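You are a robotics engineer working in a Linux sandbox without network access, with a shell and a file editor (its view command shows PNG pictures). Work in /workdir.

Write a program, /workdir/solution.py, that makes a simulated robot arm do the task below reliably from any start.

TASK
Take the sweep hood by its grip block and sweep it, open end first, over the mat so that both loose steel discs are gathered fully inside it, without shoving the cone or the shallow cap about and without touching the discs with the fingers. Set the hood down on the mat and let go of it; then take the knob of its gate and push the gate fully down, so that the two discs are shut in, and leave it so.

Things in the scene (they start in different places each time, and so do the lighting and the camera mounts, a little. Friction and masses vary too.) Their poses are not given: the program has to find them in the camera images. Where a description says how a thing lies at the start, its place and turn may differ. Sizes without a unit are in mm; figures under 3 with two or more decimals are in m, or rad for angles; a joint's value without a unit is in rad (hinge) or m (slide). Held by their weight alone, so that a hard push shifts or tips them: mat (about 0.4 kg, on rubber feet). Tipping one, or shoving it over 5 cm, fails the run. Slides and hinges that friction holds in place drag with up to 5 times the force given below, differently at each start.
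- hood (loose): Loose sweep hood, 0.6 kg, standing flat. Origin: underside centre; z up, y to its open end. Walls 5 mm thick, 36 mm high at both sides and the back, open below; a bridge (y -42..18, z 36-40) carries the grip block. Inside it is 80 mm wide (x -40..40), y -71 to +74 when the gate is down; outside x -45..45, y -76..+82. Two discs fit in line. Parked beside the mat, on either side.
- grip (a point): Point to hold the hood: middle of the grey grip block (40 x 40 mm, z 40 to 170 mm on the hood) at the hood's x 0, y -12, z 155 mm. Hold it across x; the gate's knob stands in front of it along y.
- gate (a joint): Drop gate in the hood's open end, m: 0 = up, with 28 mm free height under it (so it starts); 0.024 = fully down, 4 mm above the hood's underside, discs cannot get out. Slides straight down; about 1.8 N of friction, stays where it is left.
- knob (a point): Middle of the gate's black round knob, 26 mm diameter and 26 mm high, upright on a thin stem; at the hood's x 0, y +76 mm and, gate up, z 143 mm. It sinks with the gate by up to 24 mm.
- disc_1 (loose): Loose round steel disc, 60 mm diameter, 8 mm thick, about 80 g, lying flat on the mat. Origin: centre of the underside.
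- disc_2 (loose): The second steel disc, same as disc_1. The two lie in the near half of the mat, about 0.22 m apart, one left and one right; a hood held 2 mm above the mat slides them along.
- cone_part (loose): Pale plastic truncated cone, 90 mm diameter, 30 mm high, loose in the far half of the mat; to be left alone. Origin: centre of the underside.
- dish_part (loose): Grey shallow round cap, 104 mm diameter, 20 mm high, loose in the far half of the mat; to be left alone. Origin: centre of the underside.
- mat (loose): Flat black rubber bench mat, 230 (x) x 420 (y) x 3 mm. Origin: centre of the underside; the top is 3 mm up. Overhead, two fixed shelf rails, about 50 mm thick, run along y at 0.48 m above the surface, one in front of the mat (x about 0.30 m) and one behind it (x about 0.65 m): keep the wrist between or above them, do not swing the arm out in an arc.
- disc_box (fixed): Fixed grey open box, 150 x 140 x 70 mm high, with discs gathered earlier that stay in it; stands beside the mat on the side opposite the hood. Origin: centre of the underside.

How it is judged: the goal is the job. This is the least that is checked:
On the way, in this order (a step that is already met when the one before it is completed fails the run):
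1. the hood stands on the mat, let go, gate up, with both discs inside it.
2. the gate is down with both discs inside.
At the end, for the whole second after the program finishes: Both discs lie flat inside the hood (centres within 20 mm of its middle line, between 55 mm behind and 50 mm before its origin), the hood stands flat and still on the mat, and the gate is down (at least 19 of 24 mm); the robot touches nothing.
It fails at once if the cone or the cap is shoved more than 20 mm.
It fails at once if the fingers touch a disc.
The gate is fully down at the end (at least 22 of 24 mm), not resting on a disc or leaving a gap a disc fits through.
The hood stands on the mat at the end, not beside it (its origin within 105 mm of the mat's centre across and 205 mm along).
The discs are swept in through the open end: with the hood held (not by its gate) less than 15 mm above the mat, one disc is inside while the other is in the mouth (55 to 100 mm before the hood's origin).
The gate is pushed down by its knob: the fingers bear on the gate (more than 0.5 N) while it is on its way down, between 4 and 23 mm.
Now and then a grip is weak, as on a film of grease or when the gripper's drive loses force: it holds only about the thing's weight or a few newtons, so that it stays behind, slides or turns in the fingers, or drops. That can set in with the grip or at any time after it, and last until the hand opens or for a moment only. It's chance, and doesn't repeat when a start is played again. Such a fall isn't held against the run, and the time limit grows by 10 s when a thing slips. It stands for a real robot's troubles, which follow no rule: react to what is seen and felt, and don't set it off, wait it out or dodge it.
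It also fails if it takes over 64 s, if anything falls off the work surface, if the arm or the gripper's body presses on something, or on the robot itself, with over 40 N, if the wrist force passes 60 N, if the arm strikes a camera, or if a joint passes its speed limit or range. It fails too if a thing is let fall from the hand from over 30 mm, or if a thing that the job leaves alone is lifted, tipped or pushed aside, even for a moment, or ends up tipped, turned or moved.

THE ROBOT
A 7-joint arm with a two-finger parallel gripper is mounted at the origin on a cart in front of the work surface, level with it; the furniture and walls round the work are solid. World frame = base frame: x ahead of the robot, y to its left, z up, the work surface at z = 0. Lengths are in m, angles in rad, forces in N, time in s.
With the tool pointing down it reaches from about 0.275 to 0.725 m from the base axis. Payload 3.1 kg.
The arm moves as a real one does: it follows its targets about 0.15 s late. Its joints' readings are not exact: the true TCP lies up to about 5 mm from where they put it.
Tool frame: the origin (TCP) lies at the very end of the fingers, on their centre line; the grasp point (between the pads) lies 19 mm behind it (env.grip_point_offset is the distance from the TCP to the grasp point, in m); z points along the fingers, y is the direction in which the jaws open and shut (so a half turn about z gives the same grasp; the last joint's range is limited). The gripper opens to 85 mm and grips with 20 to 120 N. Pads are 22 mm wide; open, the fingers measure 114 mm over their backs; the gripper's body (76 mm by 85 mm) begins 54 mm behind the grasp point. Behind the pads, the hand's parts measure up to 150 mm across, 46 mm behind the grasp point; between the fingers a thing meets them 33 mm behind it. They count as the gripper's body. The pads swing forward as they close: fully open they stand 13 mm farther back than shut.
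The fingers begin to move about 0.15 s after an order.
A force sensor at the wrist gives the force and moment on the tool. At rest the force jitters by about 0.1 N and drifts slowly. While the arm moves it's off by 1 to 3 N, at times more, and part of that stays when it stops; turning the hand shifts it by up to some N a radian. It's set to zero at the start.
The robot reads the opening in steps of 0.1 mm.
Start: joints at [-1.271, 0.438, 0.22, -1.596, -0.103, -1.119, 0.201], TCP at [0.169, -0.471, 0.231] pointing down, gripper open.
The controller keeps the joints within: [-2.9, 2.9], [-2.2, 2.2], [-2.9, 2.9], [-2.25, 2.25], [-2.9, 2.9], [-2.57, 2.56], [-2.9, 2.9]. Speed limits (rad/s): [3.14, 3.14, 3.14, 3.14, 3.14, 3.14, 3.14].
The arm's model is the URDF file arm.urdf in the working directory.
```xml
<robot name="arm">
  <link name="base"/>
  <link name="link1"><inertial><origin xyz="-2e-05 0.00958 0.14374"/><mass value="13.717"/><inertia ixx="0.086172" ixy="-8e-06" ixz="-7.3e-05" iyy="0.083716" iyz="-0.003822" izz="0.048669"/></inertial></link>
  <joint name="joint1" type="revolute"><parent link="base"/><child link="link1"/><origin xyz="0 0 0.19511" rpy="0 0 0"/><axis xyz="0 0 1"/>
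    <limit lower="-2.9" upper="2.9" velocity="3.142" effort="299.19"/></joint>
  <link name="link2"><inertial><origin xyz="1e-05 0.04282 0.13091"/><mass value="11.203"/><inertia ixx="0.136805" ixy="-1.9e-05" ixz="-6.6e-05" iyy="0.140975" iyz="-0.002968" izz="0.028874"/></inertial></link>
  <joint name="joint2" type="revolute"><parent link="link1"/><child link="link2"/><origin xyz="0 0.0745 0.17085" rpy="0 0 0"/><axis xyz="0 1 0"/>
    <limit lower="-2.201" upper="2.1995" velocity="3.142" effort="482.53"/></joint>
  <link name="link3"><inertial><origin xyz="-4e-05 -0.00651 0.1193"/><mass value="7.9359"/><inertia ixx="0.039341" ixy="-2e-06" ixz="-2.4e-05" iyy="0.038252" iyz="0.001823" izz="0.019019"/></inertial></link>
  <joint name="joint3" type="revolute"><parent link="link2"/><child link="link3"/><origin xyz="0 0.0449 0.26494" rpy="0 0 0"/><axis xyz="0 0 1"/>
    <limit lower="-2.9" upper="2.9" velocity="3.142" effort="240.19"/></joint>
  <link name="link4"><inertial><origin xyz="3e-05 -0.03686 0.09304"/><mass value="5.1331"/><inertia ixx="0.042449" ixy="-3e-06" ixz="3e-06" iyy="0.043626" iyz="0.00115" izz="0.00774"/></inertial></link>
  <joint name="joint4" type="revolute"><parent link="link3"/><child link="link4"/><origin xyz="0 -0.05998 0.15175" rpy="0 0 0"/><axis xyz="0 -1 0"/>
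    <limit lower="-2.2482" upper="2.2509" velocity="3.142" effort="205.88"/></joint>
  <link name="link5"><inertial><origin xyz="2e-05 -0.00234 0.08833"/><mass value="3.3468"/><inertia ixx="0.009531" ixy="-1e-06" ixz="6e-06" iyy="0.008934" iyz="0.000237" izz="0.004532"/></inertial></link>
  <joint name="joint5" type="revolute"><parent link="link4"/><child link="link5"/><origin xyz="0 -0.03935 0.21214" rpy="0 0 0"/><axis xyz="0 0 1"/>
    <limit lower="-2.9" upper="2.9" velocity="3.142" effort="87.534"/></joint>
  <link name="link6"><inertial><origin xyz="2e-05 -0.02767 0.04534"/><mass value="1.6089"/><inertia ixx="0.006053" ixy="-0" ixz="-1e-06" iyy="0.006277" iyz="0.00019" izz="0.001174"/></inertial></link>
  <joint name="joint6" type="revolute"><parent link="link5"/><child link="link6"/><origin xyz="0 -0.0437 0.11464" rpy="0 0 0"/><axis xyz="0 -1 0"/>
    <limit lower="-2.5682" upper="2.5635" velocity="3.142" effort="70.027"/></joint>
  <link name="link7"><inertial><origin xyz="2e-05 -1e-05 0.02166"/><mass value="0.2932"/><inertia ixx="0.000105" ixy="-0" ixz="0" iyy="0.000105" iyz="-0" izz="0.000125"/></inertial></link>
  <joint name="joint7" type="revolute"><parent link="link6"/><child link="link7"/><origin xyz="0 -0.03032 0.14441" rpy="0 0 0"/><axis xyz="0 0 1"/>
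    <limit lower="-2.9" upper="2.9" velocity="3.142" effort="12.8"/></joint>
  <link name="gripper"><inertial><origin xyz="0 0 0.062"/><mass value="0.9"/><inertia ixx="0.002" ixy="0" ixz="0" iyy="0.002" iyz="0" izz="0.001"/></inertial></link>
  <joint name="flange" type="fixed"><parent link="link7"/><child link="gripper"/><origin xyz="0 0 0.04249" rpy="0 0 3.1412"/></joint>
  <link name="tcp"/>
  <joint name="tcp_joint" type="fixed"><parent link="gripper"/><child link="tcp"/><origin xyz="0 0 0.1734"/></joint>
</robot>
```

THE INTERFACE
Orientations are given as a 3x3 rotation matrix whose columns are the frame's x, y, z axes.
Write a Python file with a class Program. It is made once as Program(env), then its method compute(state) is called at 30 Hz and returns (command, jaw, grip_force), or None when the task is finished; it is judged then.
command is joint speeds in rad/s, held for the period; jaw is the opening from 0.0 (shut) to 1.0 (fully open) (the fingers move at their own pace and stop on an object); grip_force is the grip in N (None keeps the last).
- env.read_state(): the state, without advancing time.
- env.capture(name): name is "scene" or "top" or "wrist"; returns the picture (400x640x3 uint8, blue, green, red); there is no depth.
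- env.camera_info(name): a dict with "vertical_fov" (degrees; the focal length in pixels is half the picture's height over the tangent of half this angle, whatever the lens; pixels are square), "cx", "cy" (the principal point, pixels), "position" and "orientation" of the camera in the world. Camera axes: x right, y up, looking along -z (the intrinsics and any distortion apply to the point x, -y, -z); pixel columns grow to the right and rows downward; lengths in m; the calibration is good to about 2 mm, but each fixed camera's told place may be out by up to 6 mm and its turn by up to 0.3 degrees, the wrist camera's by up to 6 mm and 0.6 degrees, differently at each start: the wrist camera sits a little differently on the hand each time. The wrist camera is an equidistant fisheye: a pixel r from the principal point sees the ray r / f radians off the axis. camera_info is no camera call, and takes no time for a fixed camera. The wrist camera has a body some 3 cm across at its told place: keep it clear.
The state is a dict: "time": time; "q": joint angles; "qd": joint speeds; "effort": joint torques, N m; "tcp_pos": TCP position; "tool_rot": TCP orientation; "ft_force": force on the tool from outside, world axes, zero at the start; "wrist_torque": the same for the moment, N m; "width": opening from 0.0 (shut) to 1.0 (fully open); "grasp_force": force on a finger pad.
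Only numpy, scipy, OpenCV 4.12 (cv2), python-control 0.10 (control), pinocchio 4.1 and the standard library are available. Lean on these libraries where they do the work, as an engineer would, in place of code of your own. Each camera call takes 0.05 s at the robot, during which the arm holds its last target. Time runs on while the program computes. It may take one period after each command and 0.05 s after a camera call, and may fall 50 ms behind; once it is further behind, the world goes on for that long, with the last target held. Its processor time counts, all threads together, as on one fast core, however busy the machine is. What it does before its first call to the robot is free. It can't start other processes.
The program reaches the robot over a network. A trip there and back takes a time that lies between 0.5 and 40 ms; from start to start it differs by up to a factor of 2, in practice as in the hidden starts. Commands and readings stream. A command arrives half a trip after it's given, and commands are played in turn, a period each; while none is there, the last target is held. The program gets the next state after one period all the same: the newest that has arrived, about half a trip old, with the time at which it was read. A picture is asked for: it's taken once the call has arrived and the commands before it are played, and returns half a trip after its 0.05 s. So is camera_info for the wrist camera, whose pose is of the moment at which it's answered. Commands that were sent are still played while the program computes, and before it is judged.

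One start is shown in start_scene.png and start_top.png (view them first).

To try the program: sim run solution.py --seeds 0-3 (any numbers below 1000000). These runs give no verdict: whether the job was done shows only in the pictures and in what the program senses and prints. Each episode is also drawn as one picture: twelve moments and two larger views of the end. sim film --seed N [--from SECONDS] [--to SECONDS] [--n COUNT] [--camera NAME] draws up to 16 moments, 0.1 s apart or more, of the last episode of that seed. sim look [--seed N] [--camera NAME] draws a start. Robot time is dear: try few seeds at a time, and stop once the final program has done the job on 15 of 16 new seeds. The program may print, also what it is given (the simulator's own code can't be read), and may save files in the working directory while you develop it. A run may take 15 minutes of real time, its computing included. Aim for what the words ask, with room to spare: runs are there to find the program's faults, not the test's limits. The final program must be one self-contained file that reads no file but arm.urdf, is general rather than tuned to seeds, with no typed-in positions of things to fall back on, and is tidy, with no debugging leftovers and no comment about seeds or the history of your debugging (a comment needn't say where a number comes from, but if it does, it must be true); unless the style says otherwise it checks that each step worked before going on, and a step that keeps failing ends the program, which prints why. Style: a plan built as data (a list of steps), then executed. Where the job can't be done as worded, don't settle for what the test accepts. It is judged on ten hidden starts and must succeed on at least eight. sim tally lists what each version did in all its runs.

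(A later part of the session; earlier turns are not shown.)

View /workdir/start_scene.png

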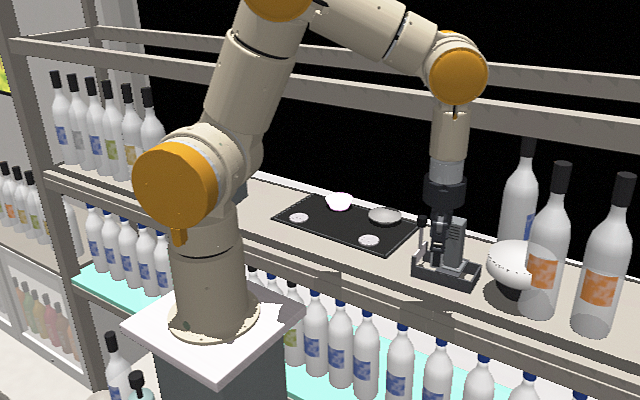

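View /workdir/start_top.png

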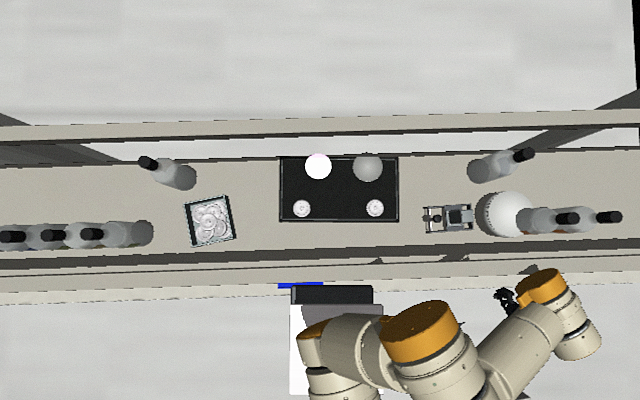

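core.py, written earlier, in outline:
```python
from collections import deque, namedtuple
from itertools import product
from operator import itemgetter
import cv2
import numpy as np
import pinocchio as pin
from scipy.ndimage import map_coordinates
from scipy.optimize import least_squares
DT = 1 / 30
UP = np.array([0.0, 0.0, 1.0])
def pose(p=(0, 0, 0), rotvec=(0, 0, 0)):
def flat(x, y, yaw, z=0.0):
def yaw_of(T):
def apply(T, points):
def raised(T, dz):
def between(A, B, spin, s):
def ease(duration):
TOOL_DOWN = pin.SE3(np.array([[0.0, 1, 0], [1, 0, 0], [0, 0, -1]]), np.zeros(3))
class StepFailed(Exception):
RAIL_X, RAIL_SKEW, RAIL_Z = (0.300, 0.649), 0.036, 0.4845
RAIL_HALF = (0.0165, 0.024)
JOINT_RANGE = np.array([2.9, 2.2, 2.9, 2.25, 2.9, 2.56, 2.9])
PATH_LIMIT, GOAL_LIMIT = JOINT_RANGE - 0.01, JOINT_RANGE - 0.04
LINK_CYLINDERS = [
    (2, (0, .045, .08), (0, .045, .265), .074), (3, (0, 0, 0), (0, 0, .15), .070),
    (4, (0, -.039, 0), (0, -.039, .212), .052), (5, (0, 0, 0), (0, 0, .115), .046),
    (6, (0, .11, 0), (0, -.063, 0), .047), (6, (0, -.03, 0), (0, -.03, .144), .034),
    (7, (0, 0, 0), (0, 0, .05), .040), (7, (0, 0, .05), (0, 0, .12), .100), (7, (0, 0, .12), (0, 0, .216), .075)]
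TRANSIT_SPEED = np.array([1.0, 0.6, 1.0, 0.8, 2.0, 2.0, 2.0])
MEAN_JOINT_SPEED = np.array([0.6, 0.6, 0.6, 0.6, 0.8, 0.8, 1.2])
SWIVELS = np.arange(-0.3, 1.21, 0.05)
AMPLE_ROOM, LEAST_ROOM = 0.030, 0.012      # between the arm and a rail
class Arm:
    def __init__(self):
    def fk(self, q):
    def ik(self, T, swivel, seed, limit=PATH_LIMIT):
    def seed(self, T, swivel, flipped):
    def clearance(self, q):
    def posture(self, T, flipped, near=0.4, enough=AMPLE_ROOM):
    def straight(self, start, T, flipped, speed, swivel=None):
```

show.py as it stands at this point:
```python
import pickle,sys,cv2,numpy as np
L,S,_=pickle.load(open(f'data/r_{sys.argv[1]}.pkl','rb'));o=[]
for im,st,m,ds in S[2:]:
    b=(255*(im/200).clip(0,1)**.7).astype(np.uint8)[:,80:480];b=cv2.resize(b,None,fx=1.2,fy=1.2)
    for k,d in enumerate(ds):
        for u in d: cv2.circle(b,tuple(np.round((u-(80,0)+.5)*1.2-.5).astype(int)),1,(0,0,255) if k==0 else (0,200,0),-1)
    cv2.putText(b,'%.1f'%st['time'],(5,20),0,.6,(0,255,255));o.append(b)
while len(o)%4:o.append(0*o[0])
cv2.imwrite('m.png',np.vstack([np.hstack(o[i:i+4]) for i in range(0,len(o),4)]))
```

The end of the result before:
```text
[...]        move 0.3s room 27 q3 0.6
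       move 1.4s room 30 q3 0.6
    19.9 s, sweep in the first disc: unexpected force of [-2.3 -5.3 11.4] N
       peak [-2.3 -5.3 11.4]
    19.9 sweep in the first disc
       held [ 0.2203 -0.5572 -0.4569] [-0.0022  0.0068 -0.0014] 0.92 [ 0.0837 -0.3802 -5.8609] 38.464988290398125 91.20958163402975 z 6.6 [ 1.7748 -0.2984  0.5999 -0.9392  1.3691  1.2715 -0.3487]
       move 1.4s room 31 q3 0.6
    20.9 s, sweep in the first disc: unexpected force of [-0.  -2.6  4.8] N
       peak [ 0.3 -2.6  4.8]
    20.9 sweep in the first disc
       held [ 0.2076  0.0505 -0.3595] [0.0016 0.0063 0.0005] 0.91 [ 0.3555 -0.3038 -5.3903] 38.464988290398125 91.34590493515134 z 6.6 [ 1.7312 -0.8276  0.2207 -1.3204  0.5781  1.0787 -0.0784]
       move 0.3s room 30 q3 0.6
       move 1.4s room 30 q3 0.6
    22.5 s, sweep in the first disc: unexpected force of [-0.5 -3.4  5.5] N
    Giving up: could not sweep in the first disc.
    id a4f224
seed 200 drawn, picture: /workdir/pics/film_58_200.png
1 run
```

```bash
cd /workdir && python3 - <<'E'
import pickle,numpy as np
from core import *
np.set_printoptions(precision=3,suppress=True,linewidth=220)
L,S,_=pickle.load(open('data/r_b0775c.pkl','rb'));A=Arm()
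def rng(a,b): 
    s=[st for st,_,_ in L if a<st['time']<b]; return np.array([x['ft_force'] for x in s]),np.array([x['wrist_torque'] for x in s]),np.array([x['tcp_pos'] for x in s])
def reg(a,b,c,d):
    F0,M0,_=rng(c,d);F,M,P=rng(a,b);F=F-F0.mean(0);M=M-M0.mean(0)
    Am=np.vstack([-pin.skew(f) for f in F]);r=np.linalg.lstsq(Am,M.ravel(),rcond=None)[0];print(a,b,'r',r,'res',np.std(Am@r-M.ravel()),'F',F.mean(0),'M',M.mean(0),P.mean(0))
reg(20.8,22,20.2,20.5);reg(26.2,27.4,25.6,25.8);reg(27.4,29,25.6,25.8);reg(29,31,25.6,25.8)
print([round(s[1]['time'],1) for s in S])
E
python3 show.py b0775c
```

View /workdir/m.png

```text
20.8 22 r [-0.047 -0.039 -0.286] res 0.04840928494725415 F [1.135 2.559 6.936] M [ 0.46  -0.007 -0.071] [0.417 0.105 0.144]
26.2 27.4 r [-0.007  0.051 -0.232] res 0.14695647501506517 F [ 0.101 -1.109 11.199] M [ 0.356  0.059 -0.006] [ 0.405 -0.007  0.15 ]
27.4 29 r [-0.005  0.051 -0.24 ] res 0.13254187303285056 F [-0.049 -1.553 11.867] M [ 0.246  0.072 -0.005] [ 0.405 -0.015  0.15 ]
29 31 r [-0.002  0.051 -0.275] res 0.13039322017182328 F [-0.425 -1.106 12.742] M [0.372 0.14  0.012] [ 0.403 -0.025  0.15 ]
[4.8, 6.6, 8.5, 10.7, 12.0, 14.0, 17.1, 18.1, 20.1, 21.6, 22.6, 24.7, 26.7, 27.9, 28.8, 29.8]
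```

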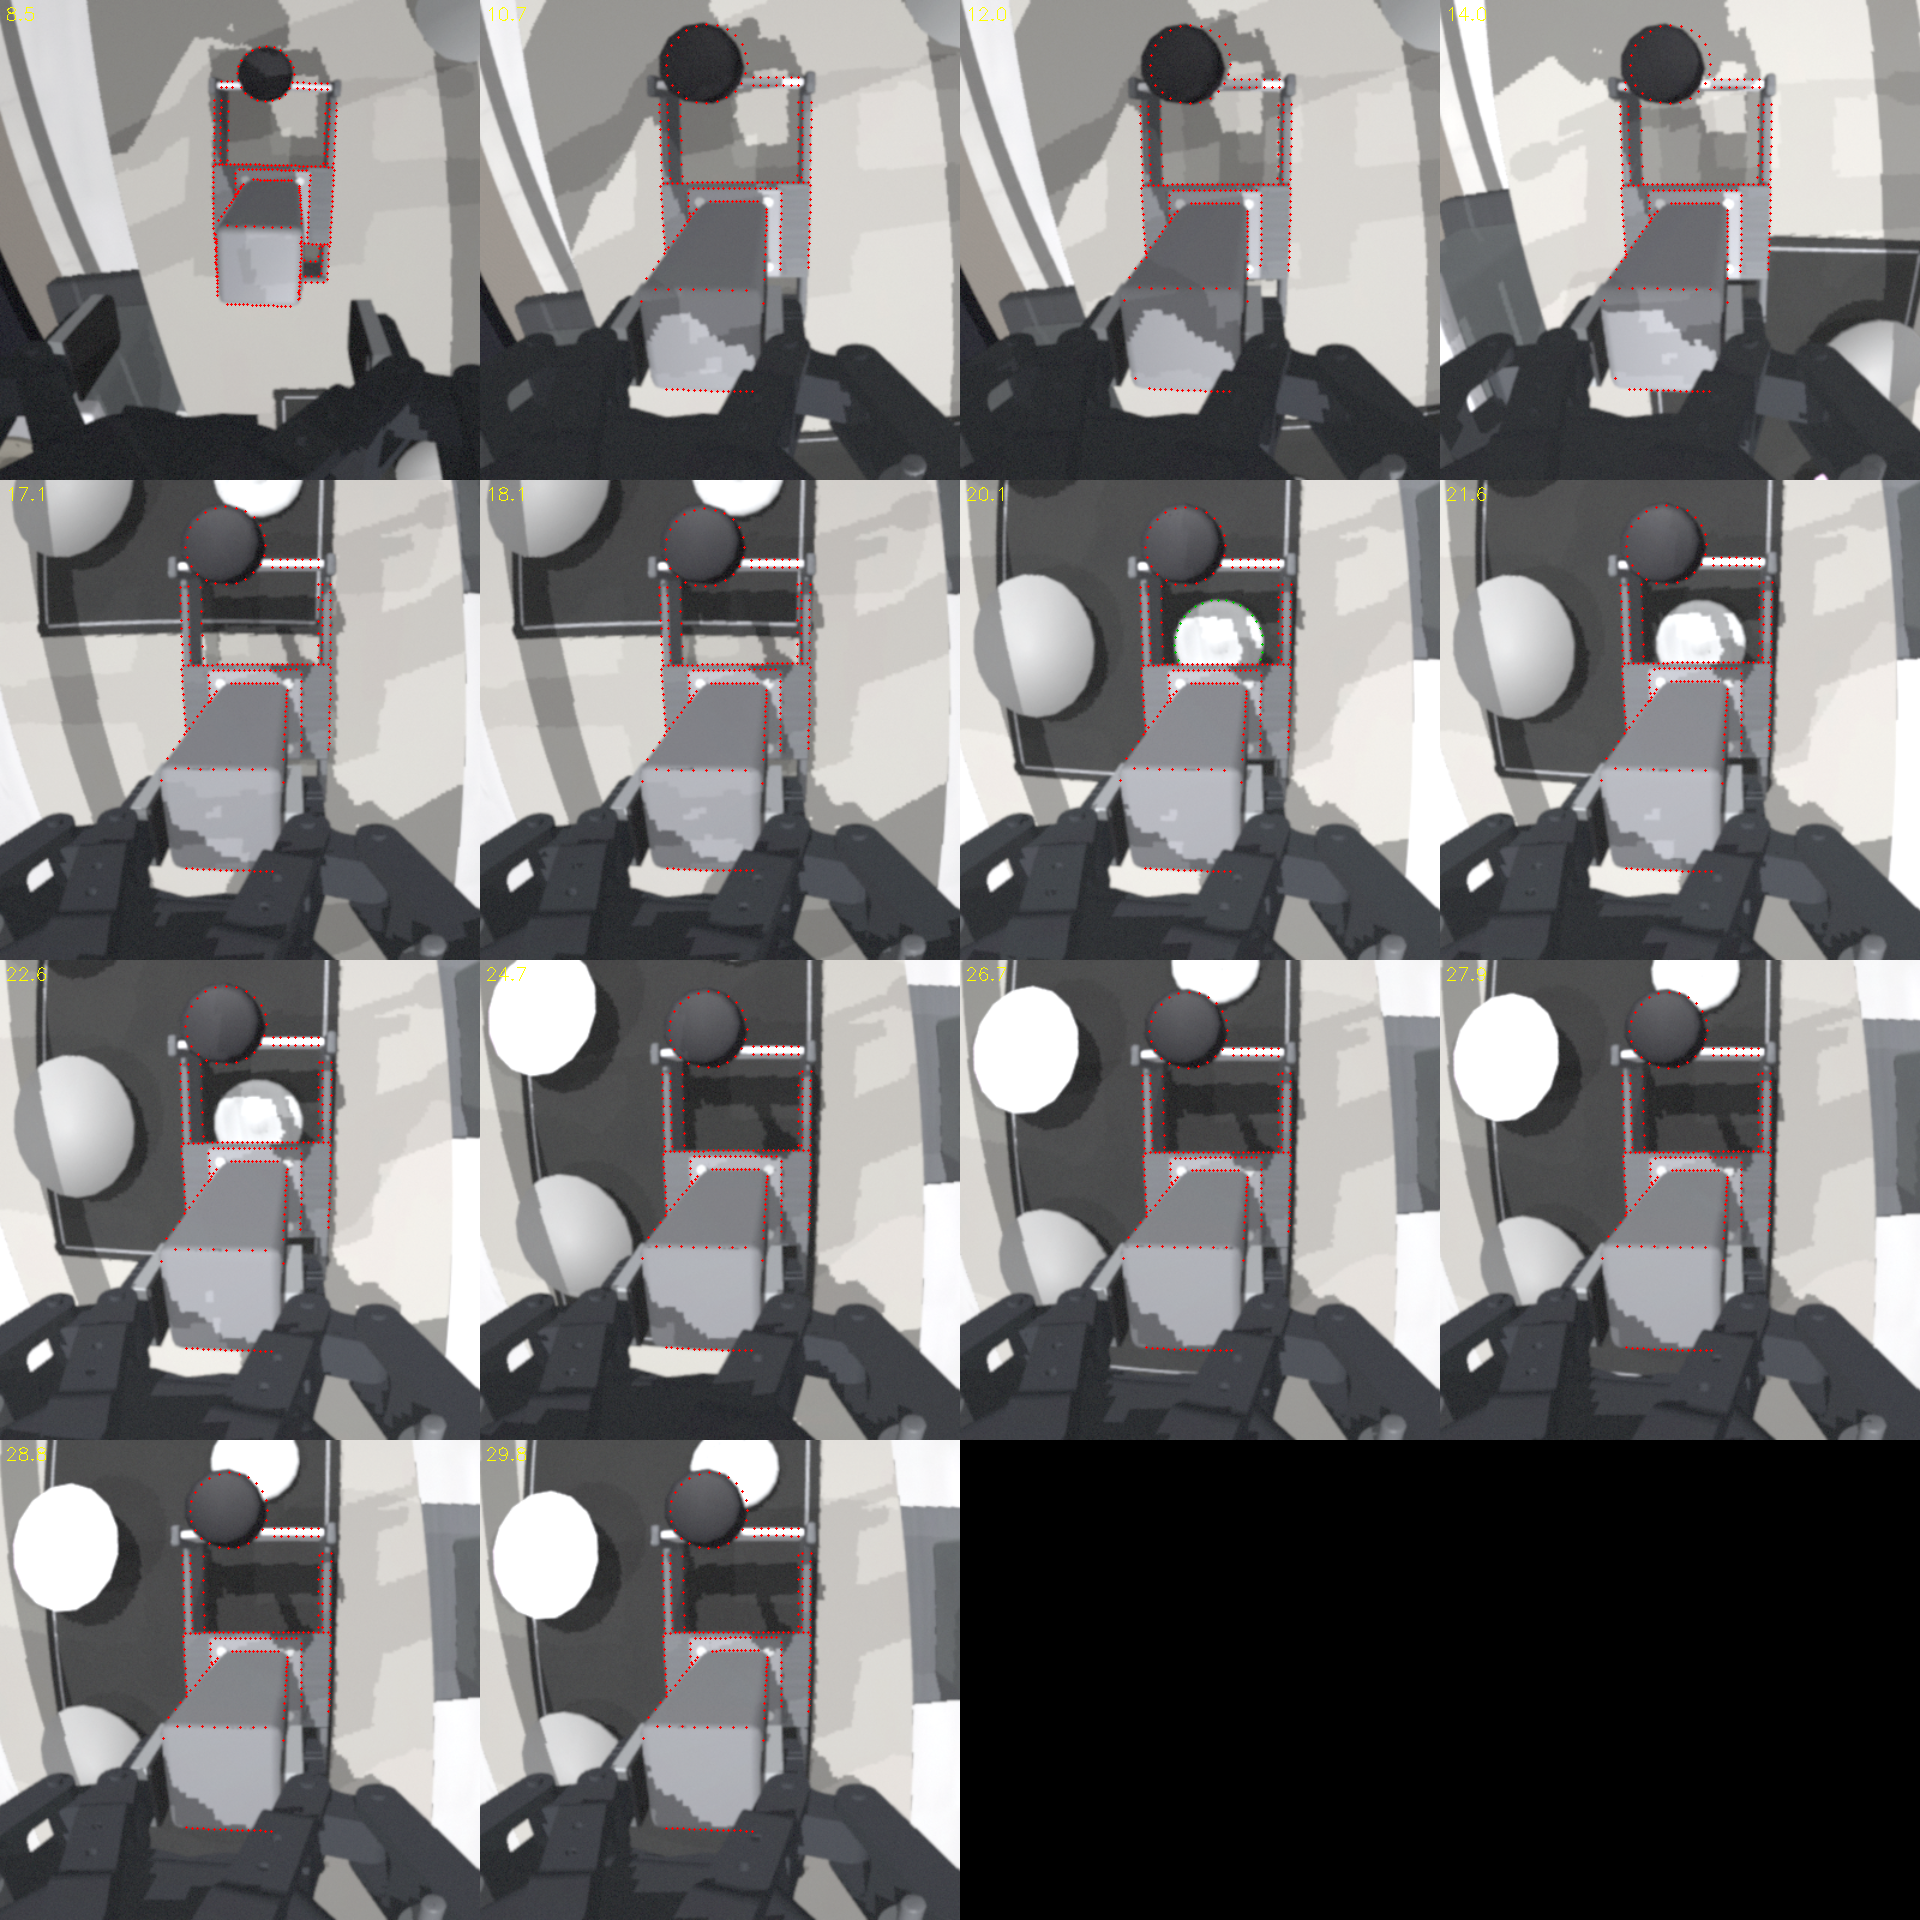

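```bash
cd /workdir && python3 - <<'E'
import pickle,numpy as np
from core import *
np.set_printoptions(precision=2,suppress=True,linewidth=220)
L,S,_=pickle.load(open('data/r_b0775c.pkl','rb'));A=Arm()
for st,q,j in L:
    if 20.6<st['time']<21.1 or 23.6<st['time']<24.5: print('%.2f'%st['time'],(st['tcp_pos']*1000).round(1),st['ft_force'].round(1),st['wrist_torque'],st['tool_rot'][:2,2]*1000,st['grasp_force'].__round__())
import glob
for f in sorted(glob.glob('data/r_*.pkl')):
    L,S,_=pickle.load(open(f,'rb'))
    t=np.array([s['time'] for s,_,_ in L]);F=np.array([s['ft_force'] for s,_,_ in L]);M=np.array([s['wrist_torque'] for s,_,_ in L]);P=np.array([s['tcp_pos'] for s,_,_ in L]);J=np.array([j for _,_,j in L])
    out=[];last=0
    for i in range(20,len(t)-8):
        if t[i]>13 and J[i]==0 and F[i,2]-F[i-12:i-5,2].mean()>2.5 and t[i]>last+2 and np.linalg.norm(P[i,:2]-P[i-10,:2])<.003 and P[i,2]<.15 and P[i,2]<P[i-10,2]-.0005 and L[i][0]['width']>.4:
            last=t[i];f_=F[i:i+6]-F[i-14:i-7].mean(0);m=M[i:i+6]-M[i-14:i-7].mean(0)
            f_=f_.mean(0);m=m.mean(0);rz=-.305
            r=np.array([(rz*f_[0]-m[1])/f_[2],(m[0]+rz*f_[1])/f_[2],0]);r=L[i][0]['tool_rot'].T@r
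            out.append('t%.0f z%.1f x%.0f y%.0f'%(t[i],P[i,2]*1000,r[1]*1000,r[0]*1000-12))
    g=np.argmax(J==0);print(f[7:13],'hood y %.2f'%P[g,1],'z0 %.1f'%(P[g+20,2]*1000),out)
E
```

```text
20.62 [416.2 104.8 146.6] [-1.2 -0.8 -6.8] [0.02 0.06 0.  ] [ 2.24 -0.26] 91
20.66 [416.4 104.5 146.4] [-0.8 -1.2 -6.6] [-0.04  0.03 -0.  ] [ 2.95 -1.09] 91
20.69 [416.5 104.3 146.2] [-0.5 -1.  -6.8] [-0.03  0.01  0.  ] [ 3.2  -1.36] 91
20.73 [416.5 104.3 145.8] [-0.8 -0.8 -6.8] [0.04 0.03 0.  ] [ 2.92 -1.2 ] 91
20.76 [416.4 104.2 145.4] [-1.1 -1.2 -6.7] [ 0.03  0.05 -0.01] [ 2.4  -1.02] 91
20.79 [416.2 104.1 144.9] [-0.9 -0.7 -7.1] [ 0.01  0.05 -0.  ] [ 1.87 -0.84] 91
20.82 [416.3 104.2 144.5] [-0.3  0.3 -3.9] [ 0.14 -0.04  0.01] [ 1.6  -0.37] 91
20.86 [416.5 104.4 144.3] [-0.2  1.1 -2.2] [ 0.21  0.05 -0.04] [1.85 0.31] 91
20.89 [416.7 104.7 144.1] [0.5 2.2 0.3] [ 0.42 -0.01 -0.04] [2.02 0.99] 92
20.93 [416.8 104.9 143.9] [0.9 3.  1. ] [ 0.57 -0.09 -0.05] [2.08 1.67] 92
20.96 [416.8 104.8 143.9] [0.9 2.9 1.1] [ 0.63 -0.05 -0.06] [2.13 1.58] 92
20.99 [416.8 104.7 144. ] [0.6 2.1 0.2] [ 0.58  0.   -0.07] [2.26 1.24] 92
21.02 [416.7 104.9 143.9] [0.5 2.5 0.2] [ 0.55 -0.05 -0.05] [2.13 1.42] 92
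21.06 [416.8 104.9 143.9] [0.6 2.6 0.9] [ 0.6  -0.03 -0.07] [2.08 1.55] 92
21.09 [416.8 104.8 144. ] [0.3 2.4 0.7] [ 0.65  0.03 -0.1 ] [2.16 1.43] 92
23.61 [414.6  81.5 147.8] [-0.5 -0.1 -6.7] [ 0.06  0.04 -0.  ] [0.43 2.6 ] 91
23.64 [414.4  78.7 147.8] [-0.1 -0.4 -6.4] [ 0.06  0.03 -0.01] [0.71 2.39] 91
23.68 [414.1  75.6 147.9] [-1.2 -1.1 -6.5] [ 0.06  0.05 -0.  ] [0.89 2.2 ] 91
23.71 [413.8  72.5 147.9] [-1.2 -1.  -6.8] [ 0.06  0.04 -0.01] [1.   2.07] 91
23.74 [413.5  69.2 147.9] [-1.  -0.3 -6.8] [0.06 0.05 0.  ] [1.   1.95] 91
23.77 [413.2  65.8 148. ] [ 0.2  0.1 -6.5] [0.06 0.05 0.  ] [0.95 1.88] 91
23.81 [412.8  62.2 148. ] [-0.6 -0.8 -6.3] [0.06 0.05 0.  ] [0.9  1.86] 91
23.84 [412.5  58.5 148. ] [-0.5  0.3 -6.9] [0.06 0.04 0.  ] [0.85 1.9 ] 91
23.88 [412.1  54.7 148. ] [-0.2 -0.  -7.1] [ 0.05  0.04 -0.  ] [0.8  1.97] 91
23.91 [411.8  50.8 148. ] [-0.4 -1.3 -6.5] [ 0.04  0.05 -0.01] [0.72 2.07] 91
23.94 [411.4  46.7 148. ] [-1.  -0.8 -6.2] [ 0.09  0.06 -0.01] [0.7  2.03] 91
23.98 [411.   42.4 148. ] [ 0.2 -0.6 -6.1] [0.04 0.04 0.  ] [0.76 1.78] 91
24.01 [410.6  38.1 148. ] [-0.2 -0.5 -6.3] [0.11 0.06 0.  ] [0.75 1.63] 91
24.04 [410.3  33.7 148. ] [-0.4 -0.5 -6. ] [ 0.11  0.04 -0.  ] [0.75 1.63] 91
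24.07 [409.8  29.2 148. ] [-0.5 -0.  -6. ] [ 0.14  0.04 -0.  ] [0.72 1.64] 91
24.11 [409.4  24.6 148.1] [-0.6 -0.3 -7.3] [ 0.16  0.03 -0.01] [0.69 1.59] 91
24.14 [409.7  21.  148.4] [-0.4  8.9  9. ] [ 2.35  0.38 -0.36] [1.7  3.97] 92
24.18 [410.1  18.1 149. ] [-1.2 17.  15.2] [ 4.24  1.27 -0.61] [3.06 6.66] 93
24.21 [409.8  13.4 148.9] [ 0.6  6.7 -5.7] [ 1.31 -0.19  0.06] [4.02 5.05] 91
24.24 [408.5   6.7 148.5] [-2.6 -5.  -5.3] [-0.76  0.5  -0.01] [2.13 1.83] 91
24.27 [408.1   2.5 148. ] [-0.2 -3.1  4. ] [ 0.21  0.02 -0.13] [1.41 2.34] 93
24.31 [408.4   2.7 148. ] [-0.7 -7.8  2.9] [-1.23  0.33 -0.08] [1.54 2.06] 93
24.34 [408.2   5.5 148.4] [-1.6 -0.8 -5.3] [-0.15  0.12  0.01] [2.2  1.45] 91
24.38 [408.3   9.  148.6] [-1.4  0.7 -6. ] [0.04 0.11 0.01] [2.35 2.76] 91
24.41 [408.4  11.7 148.5] [ 0.1 -0.1 -4.7] [-0.08 -0.07  0.06] [2.04 5.39] 91
24.44 [408.1  13.  148.5] [-0.7 -1.5 -5.7] [-0.36  0.12  0.05] [1.25 5.88] 91
24.48 [408.2  14.2 148.7] [-1.7 -1.1 -5.7] [-0.19  0.28 -0.01] [1.23 5.97] 91
2a25c0 hood y -0.35 z0 138.3 ['t17 z141.6 x5 y-25', 't25 z144.6 x35 y-37', 't31 z144.6 x20 y-66']
32c93e hood y -0.42 z0 138.7 ['t19 z142.2 x-42 y-36', 't35 z145.9 x-45 y-49', 't41 z145.8 x-43 y-61']
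361052 hood y 0.38 z0 138.4 ['t20 z143.2 x44 y57', 't27 z143.2 x66 y53']
3831a3 hood y 0.34 z0 138.4 ['t20 z143.3 x37 y66', 't27 z143.0 x54 y47']
4fa947 hood y -0.33 z0 138.4 ['t17 z141.9 x-3 y-16', 't24 z142.1 x-25 y-33']
5c8fef hood y -0.39 z0 138.4 ['t18 z142.3 x-39 y-38', 't25 z141.8 x-23 y-43']
749adf hood y 0.43 z0 138.6 ['t21 z143.3 x35 y43', 't28 z143.3 x37 y60']
86ff3d hood y 0.37 z0 138.3 ['t15 z141.5 x-14 y31', 't36 z145.6 x41 y-16', 't45 z145.2 x38 y-32']
943dfa hood y 0.38 z0 138.4 ['t20 z143.3 x32 y69', 't27 z143.0 x51 y54']
a0654f hood y -0.32 z0 138.9 ['t17 z143.0 x-46 y-58', 't24 z142.5 x-44 y-21']
a4f224 hood y -0.36 z0 141.7 ['t15 z146.5 x29 y37']
a5a0ff hood y 0.37 z0 138.2 ['t20 z142.4 x52 y45', 't26 z142.4 x35 y50']
abadf0 hood y -0.37 z0 138.9 ['t17 z142.4 x-43 y-29', 't32 z144.4 x-36 y-28']
b0775c hood y 0.39 z0 138.4 ['t21 z144.5 x48 y54']
b199a7 hood y -0.37 z0 138.4 ['t17 z142.2 x-18 y-51', 't24 z141.8 x3 y-23']
c8882d hood y 0.33 z0 138.4 ['t20 z142.6 x58 y73', 't27 z142.7 x44 y68']
dded3d hood y 0.39 z0 138.4 ['t25 z143.4 x-27 y54', 't36 z143.8 x22 y57']
f66568 hood y 0.33 z0 138.4 ['t20 z143.1 x38 y58', 't35 z146.5 x38 y60']
```

```bash
cd /workdir && sim look --seed 300 --camera top; python3 - <<'E'
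import pickle,cv2,glob
d=pickle.load(open('data/s_2a25c0.pkl','rb'));print(type(d), d.keys() if isinstance(d,dict) else [type(x) for x in d])
for f in sorted(glob.glob('pics/look*'))[-3:]: print(f,cv2.imread(f).shape)
E
```

```text
picture: /workdir/pics/look_9.png
<class 'dict'> dict_keys(['top', 'scene'])
pics/look_7.png (400, 640, 3)
pics/look_8.png (400, 640, 3)
pics/look_9.png (400, 640, 3)
```

```bash
cd /workdir && mkdir -p tops && for s in $(seq 300 339); do f=$(sim look --seed $s --camera top | awk '{print $2}'); cp $f tops/$s.png; done; python3 - <<'E'
exec(open('core.py').read()+open('vision.py').read())
import pickle,glob
np.set_printoptions(precision=3,suppress=True,linewidth=220)
d=pickle.load(open('data/s_2a25c0.pkl','rb'))['top'];info=[x for x in d if isinstance(x,dict)][0]
R=[]
for f in sorted(glob.glob('tops/*.png')):
    v=View(cv2.imread(f),info,pin.SE3(info['orientation'],info['position']))
    try:
        m=find_mat(v);h=find_hood(v,m);ds=find_rounds(v,m,'disc',.03,.008,2)
        c=find_rounds(v,m,'cone',.045,.03,1,ds);k=find_rounds(v,m,'cap',.052,.015,1,ds+c)
        print(f[5:8],np.r_[m.translation[:2],yaw_of(m)],np.r_[h.translation[:2],yaw_of(h)],*[m.actInv(T.translation)[:2] for T in ds+c+k])
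    except StepFailed as e: print(f,e)
E
```

```text
300 [ 0.532  0.003 -0.028] [0.394 0.328 0.1  ] [-0.048  0.104] [-0.076 -0.132] [0.076 0.116] [ 0.076 -0.108]
301 [ 0.501 -0.048  0.08 ] [ 0.417  0.309 -0.31 ] [-0.056  0.124] [-0.064 -0.124] [0.072 0.1  ] [ 0.072 -0.124]
302 [ 0.561  0.018 -0.012] [ 0.439 -0.305  0.15 ] [-0.06  -0.096] [-0.076  0.112] [0.072 0.088] [ 0.072 -0.084]
303 [ 0.532  0.006 -0.04 ] [0.486 0.414 0.23 ] [-0.064  0.128] [-0.072 -0.096] [0.076 0.088] [ 0.076 -0.12 ]
304 [0.529 0.045 0.015] [ 0.404 -0.285 -0.39 ] [-0.056 -0.124] [-0.08   0.108] [0.072 0.116] [ 0.076 -0.12 ]
305 [ 0.523  0.036 -0.012] [ 0.395  0.36  -0.01 ] [-0.06  -0.128] [-0.076  0.096] [0.072 0.072] [ 0.076 -0.1  ]
306 [0.52  0.024 0.   ] [ 0.463  0.346 -0.37 ] [-0.068 -0.128] [-0.076  0.112] [0.072 0.124] [ 0.076 -0.084]
307 [0.556 0.036 0.04 ] [0.441 0.346 0.27 ] [-0.06 -0.1 ] [-0.08   0.124] [0.068 0.108] [ 0.072 -0.072]
308 [ 0.543  0.021 -0.028] [ 0.433 -0.363  0.16 ] [-0.064  0.112] [-0.052 -0.104] [0.072 0.08 ] [ 0.076 -0.096]
309 [ 0.549 -0.012 -0.012] [ 0.411 -0.345 -0.16 ] [-0.06   0.096] [-0.076 -0.12 ] [0.068 0.124] [ 0.072 -0.08 ]
310 [0.52  0.036 0.04 ] [ 0.37  -0.353  0.16 ] [-0.068  0.112] [-0.076 -0.12 ] [0.076 0.076] [ 0.072 -0.1  ]
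311 [ 0.526  0.015 -0.012] [ 0.439 -0.338 -0.32 ] [-0.048 -0.108] [-0.076  0.104] [0.068 0.124] [ 0.072 -0.12 ]
312 [ 0.531  0.006 -0.053] [0.518 0.32  0.07 ] [-0.068 -0.096] [-0.072  0.124] [ 0.076 -0.116] [0.076 0.088]
313 [ 0.532  0.015 -0.015] [0.45  0.338 0.12 ] [-0.064 -0.1  ] [-0.044  0.128] [0.076 0.08 ] [ 0.076 -0.1  ]
314 [ 0.538  0.003 -0.015] [ 0.429 -0.355 -0.17 ] [-0.052  0.116] [-0.052 -0.104] [ 0.068 -0.096] [0.076 0.116]
315 [0.54  0.015 0.   ] [ 0.495 -0.359  0.19 ] [-0.052 -0.124] [-0.076  0.132] [ 0.076 -0.08 ] [0.076 0.116]
316 [0.555 0.012 0.   ] [ 0.404 -0.308  0.3  ] [-0.076 -0.116] [-0.048  0.116] [0.076 0.112] [ 0.072 -0.072]
317 [0.531 0.03  0.012] [ 0.475  0.359 -0.16 ] [-0.06   0.104] [-0.072 -0.128] [0.072 0.108] [ 0.072 -0.112]
318 [ 0.543  0.033 -0.068] [ 0.46 -0.28 -0.04] [-0.052  0.116] [-0.076 -0.1  ] [0.072 0.08 ] [ 0.076 -0.1  ]
319 [ 0.528  0.03  -0.025] [0.498 0.364 0.12 ] [-0.076 -0.12 ] [-0.076  0.096] [0.076 0.096] [ 0.072 -0.1  ]
320 [0.549 0.018 0.015] [ 0.396 -0.34   0.21 ] [-0.076  0.132] [-0.076 -0.108] [0.072 0.124] [ 0.076 -0.104]
321 [0.525 0.036 0.028] [ 0.387  0.468 -0.24 ] [-0.048 -0.1  ] [-0.064  0.128] [ 0.068 -0.104] [0.072 0.12 ]
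322 [ 0.535 -0.006 -0.065] [ 0.476 -0.36  -0.02 ] [-0.064 -0.1  ] [-0.056  0.112] [ 0.076 -0.076] [0.08  0.076]
323 [0.474 0.063 0.028] [0.424 0.417 0.29 ] [-0.06  0.1 ] [-0.044 -0.116] [ 0.076 -0.096] [0.08  0.072]
324 [0.546 0.021 0.   ] [ 0.417 -0.358  0.21 ] [-0.056 -0.12 ] [-0.064  0.112] [0.076 0.08 ] [ 0.068 -0.108]
325 [0.553 0.009 0.028] [ 0.412  0.318 -0.08 ] [-0.076  0.12 ] [-0.06  -0.112] [0.076 0.076] [ 0.076 -0.084]
326 [ 0.499 -0.021  0.   ] [0.424 0.296 0.07 ] [-0.052  0.108] [-0.08  -0.096] [0.076 0.084] [ 0.08  -0.108]
327 [ 0.532  0.03  -0.04 ] [ 0.555 -0.297  0.12 ] [-0.048  0.116] [-0.048 -0.112] [ 0.072 -0.124] [0.076 0.108]
328 [0.558 0.009 0.   ] [ 0.442 -0.345  0.28 ] [-0.064  0.12 ] [-0.072 -0.112] [0.076 0.108] [ 0.076 -0.1  ]
329 [0.516 0.    0.053] [ 0.398 -0.368  0.31 ] [-0.056  0.108] [-0.08  -0.116] [0.076 0.092] [ 0.076 -0.088]
330 [ 0.537  0.021 -0.04 ] [ 0.415  0.382 -0.27 ] [-0.064  0.128] [-0.072 -0.116] [ 0.072 -0.088] [0.076 0.092]
331 [ 0.523  0.018 -0.055] [0.375 0.372 0.11 ] [-0.072  0.124] [-0.076 -0.112] [ 0.072 -0.084] [0.072 0.116]
332 [0.523 0.018 0.   ] [ 0.399 -0.314 -0.21 ] [-0.072 -0.124] [-0.06  0.12] [0.076 0.12 ] [ 0.076 -0.068]
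333 [0.537 0.012 0.012] [0.409 0.41  0.01 ] [-0.056  0.112] [-0.06  -0.124] [ 0.068 -0.084] [0.072 0.12 ]
334 [ 0.529  0.012 -0.012] [ 0.461 -0.361  0.36 ] [-0.056  0.128] [-0.072 -0.124] [0.072 0.104] [ 0.076 -0.08 ]
335 [ 0.546 -0.003 -0.04 ] [ 0.526 -0.36  -0.08 ] [-0.06   0.132] [-0.068 -0.108] [ 0.08 -0.12] [0.076 0.076]
336 [ 0.531 -0.003 -0.08 ] [ 0.41  0.42 -0.36] [-0.06  0.12] [-0.068 -0.132] [0.072 0.108] [ 0.076 -0.108]
337 [ 0.555 -0.009  0.053] [0.469 0.356 0.28 ] [-0.072  0.1  ] [-0.076 -0.112] [0.072 0.112] [ 0.076 -0.124]
338 [ 0.534  0.045 -0.012] [ 0.446 -0.319 -0.32 ] [-0.064  0.104] [-0.072 -0.108] [0.072 0.124] [ 0.072 -0.08 ]
339 [ 0.484 -0.018 -0.093] [ 0.371 -0.382  0.03 ] [-0.052  0.108] [-0.072 -0.112] [0.072 0.076] [ 0.076 -0.108]
```

```bash
cd /workdir && cat > t8.py <<'E'
exec(open('core.py').read()+open('vision.py').read()+open('task.py').read())
np.set_printoptions(precision=2,suppress=True,linewidth=220)
A=Arm()
ys=[-.4,-.3,-.25,-.2,-.15,-.1,0,.1,.15,.2,.25,.3,.35,.4,.45]
for fl in (0,1):
    print('flipped',fl,'\n      ',' '.join('%8.2f'%y for y in ys))
    for x in (.37,.385,.40,.42,.44,.46,.5,.54,.56,.58):
        o=[]
        for y in ys:
            r,q=A.posture(flat(x,y,0,.005)*GRIP,fl,enough=.1)
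            o.append('%3.0f/%4.1f'%(r*1000,q[2]) if q is not None else '    -   ')
        print('%.3f'%x,' '.join(o))
E
python3 t8.py; ls pics | tail -20
```

```text
flipped 0 
          -0.40    -0.30    -0.25    -0.20    -0.15    -0.10     0.00     0.10     0.15     0.20     0.25     0.30     0.35     0.40     0.45
0.370 -16/ 0.4  -8/ 0.8  -7/ 0.6  -5/ 0.4  -4/ 0.4  -3/ 0.3  -0/-0.3  -8/-0.3 -15/ 0.3 -15/ 0.2 -15/ 0.2 -16/ 0.5 -15/ 0.6 -14/ 0.6 -14/ 0.3
0.385  -2/ 0.7   3/ 0.6   5/ 0.4   7/ 0.3   9/ 0.1  11/-0.1   7/-0.3  -0/-0.3  -7/-0.3 -14/ 0.3 -15/ 0.4 -14/ 0.3 -14/ 0.5 -15/ 0.7 -15/ 0.4
0.400  11/ 0.2  16/ 0.3  19/ 0.2  20/ 0.1  23/-0.1  24/-0.2  17/-0.3   6/-0.3   2/-0.2  -2/-0.3  -6/-0.3 -13/ 0.4 -14/ 0.4 -13/-0.1 -14/ 0.4
0.420  18/ 0.2  31/-0.0  35/-0.2  39/-0.3  37/-0.3  36/-0.2  29/-0.3  19/-0.3  13/-0.3   8/-0.2   5/-0.2   1/-0.2  -2/-0.2  -6/-0.3 -12/ 0.3
0.440  20/ 0.3  34/ 0.1  39/-0.0  44/-0.2  46/-0.3  42/-0.3  36/-0.2  30/-0.3  25/-0.3  19/-0.3  14/-0.0  10/-0.0   7/-0.0   2/ 0.0  -2/ 0.2
0.460  19/ 0.4  36/ 0.3  41/ 0.2  46/ 0.0  51/-0.2  51/-0.3  43/-0.3  34/ 0.2  31/ 0.1  28/ 0.1  24/ 0.2  20/ 0.3  16/ 0.4  12/ 0.5  13/ 1.2
0.500  15/ 0.6  35/ 0.6  41/ 0.5  47/ 0.5  54/ 0.3  58/ 0.1  58/-0.2  49/ 0.0  45/ 0.4  43/ 0.4  44/ 1.2  44/ 1.2  43/ 1.1  37/ 1.1  24/ 1.0
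0.540   3/ 0.7  26/ 0.8  35/ 0.8  40/ 0.9  45/ 0.8  48/ 0.3  46/-0.1  41/-0.3  37/-0.3  34/ 1.2  33/ 1.1  32/ 1.1  31/ 1.0  28/ 0.9   9/ 0.9
0.560  -4/ 0.7  20/ 0.9  28/ 0.9  30/ 0.7  31/ 0.4  29/ 0.2  26/-0.1  21/-0.3  17/-0.3  13/ 1.2  13/ 1.2  13/ 1.2  11/ 1.1   9/ 1.0   4/ 0.9
0.580 -15/ 0.3  12/ 0.9  14/ 0.8  13/ 0.6  11/ 0.4   9/ 0.2   6/-0.1   1/-0.3  -3/-0.3  -6/-0.3  -7/ 1.2  -8/ 1.2  -9/ 1.2 -11/ 1.1 -15/ 0.4
flipped 1 
          -0.40    -0.30    -0.25    -0.20    -0.15    -0.10     0.00     0.10     0.15     0.20     0.25     0.30     0.35     0.40     0.45
0.370 -15/ 0.4 -16/ 0.4 -15/ 0.5 -15/ 0.5 -13/ 1.0  -4/ 1.2  -4/ 0.7   2/ 0.6   2/ 0.6   3/ 0.5  10/ 1.2  15/ 1.2  19/ 1.2  21/ 1.1  23/ 1.1
0.385 -15/ 0.7 -15/ 0.5 -12/ 1.1 -11/ 1.0  -5/ 1.0   2/ 1.2  13/ 1.1  17/ 0.6  17/ 0.6  18/ 0.5  25/ 1.2  29/ 1.2  33/ 1.2  35/ 1.1  36/ 1.0
0.400 -16/ 0.4 -15/ 0.5 -11/ 1.1  -5/ 1.0   1/ 1.0   7/ 1.2  23/ 1.2  31/ 0.7  33/ 0.5  33/ 0.5  39/ 1.2  42/ 1.1  45/ 1.0  47/ 0.9  38/ 0.7
0.420 -15/ 0.4 -11/ 0.7  -5/ 0.7   1/ 0.7   7/ 0.9  14/ 1.1  29/ 0.9  42/ 1.1  50/ 1.2  54/ 1.1  57/ 1.0  58/ 0.9  56/ 0.8  50/ 0.7  39/ 0.6
0.440 -14/ 0.6  -3/ 0.5   2/ 0.6   8/ 0.6  14/ 0.5  22/ 0.7  33/ 0.5  48/ 1.0  55/ 1.0  59/ 0.9  59/ 0.7  57/ 0.5  54/ 0.4  48/ 0.4  37/ 0.4
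0.460 -11/ 0.4   3/ 0.4  10/ 0.4  17/ 0.4  23/ 0.4  27/ 0.5  39/ 0.6  54/ 0.8  59/ 0.7  59/ 0.5  53/ 0.4  43/ 0.4  38/ 0.4  31/ 0.4  26/ 0.4
0.500  -6/ 0.3  11/ 0.4  18/ 0.4  26/ 0.4  33/ 0.4  40/ 0.4  53/ 0.4  53/ 0.4  39/ 0.4  27/ 0.4  19/ 0.4   9/ 0.4   1/ 0.4  -5/ 0.4  -7/ 0.3
0.540 -12/ 0.3  10/ 0.5  18/ 0.6  24/ 0.6  27/ 0.6  31/ 0.6  37/ 0.4  14/ 0.4   5/ 0.4  -6/ 0.4 -15/ 0.4 -15/ 0.4 -15/ 0.5 -14/ 0.4 -15/ 0.4
0.560 -16/ 0.4   3/ 0.6  11/ 0.6  16/ 0.8  19/ 0.8  22/ 0.6  26/ 0.4  -2/ 0.4 -13/ 0.4 -15/ 0.4 -14/ 0.4 -15/ 0.5 -15/ 0.4 -15/ 0.5 -14/ 0.9
0.580 -15/ 0.4  -3/ 0.6   3/ 0.7   8/ 0.8  10/ 0.9   9/ 0.7   6/ 0.4 -15/ 0.6 -15/ 0.4 -15/ 0.4 -14/ 0.4 -16/ 0.3 -15/ 0.3 -16/ 0.4 -15/ 0.4
look_37.png
look_38.png
look_39.png
look_4.png
look_40.png
look_41.png
look_42.png
look_43.png
look_44.png
look_45.png
look_46.png
look_47.png
look_48.png
look_49.png
look_5.png
look_6.png
look_7.png
look_8.png
look_9.png
part_0_8.png
```

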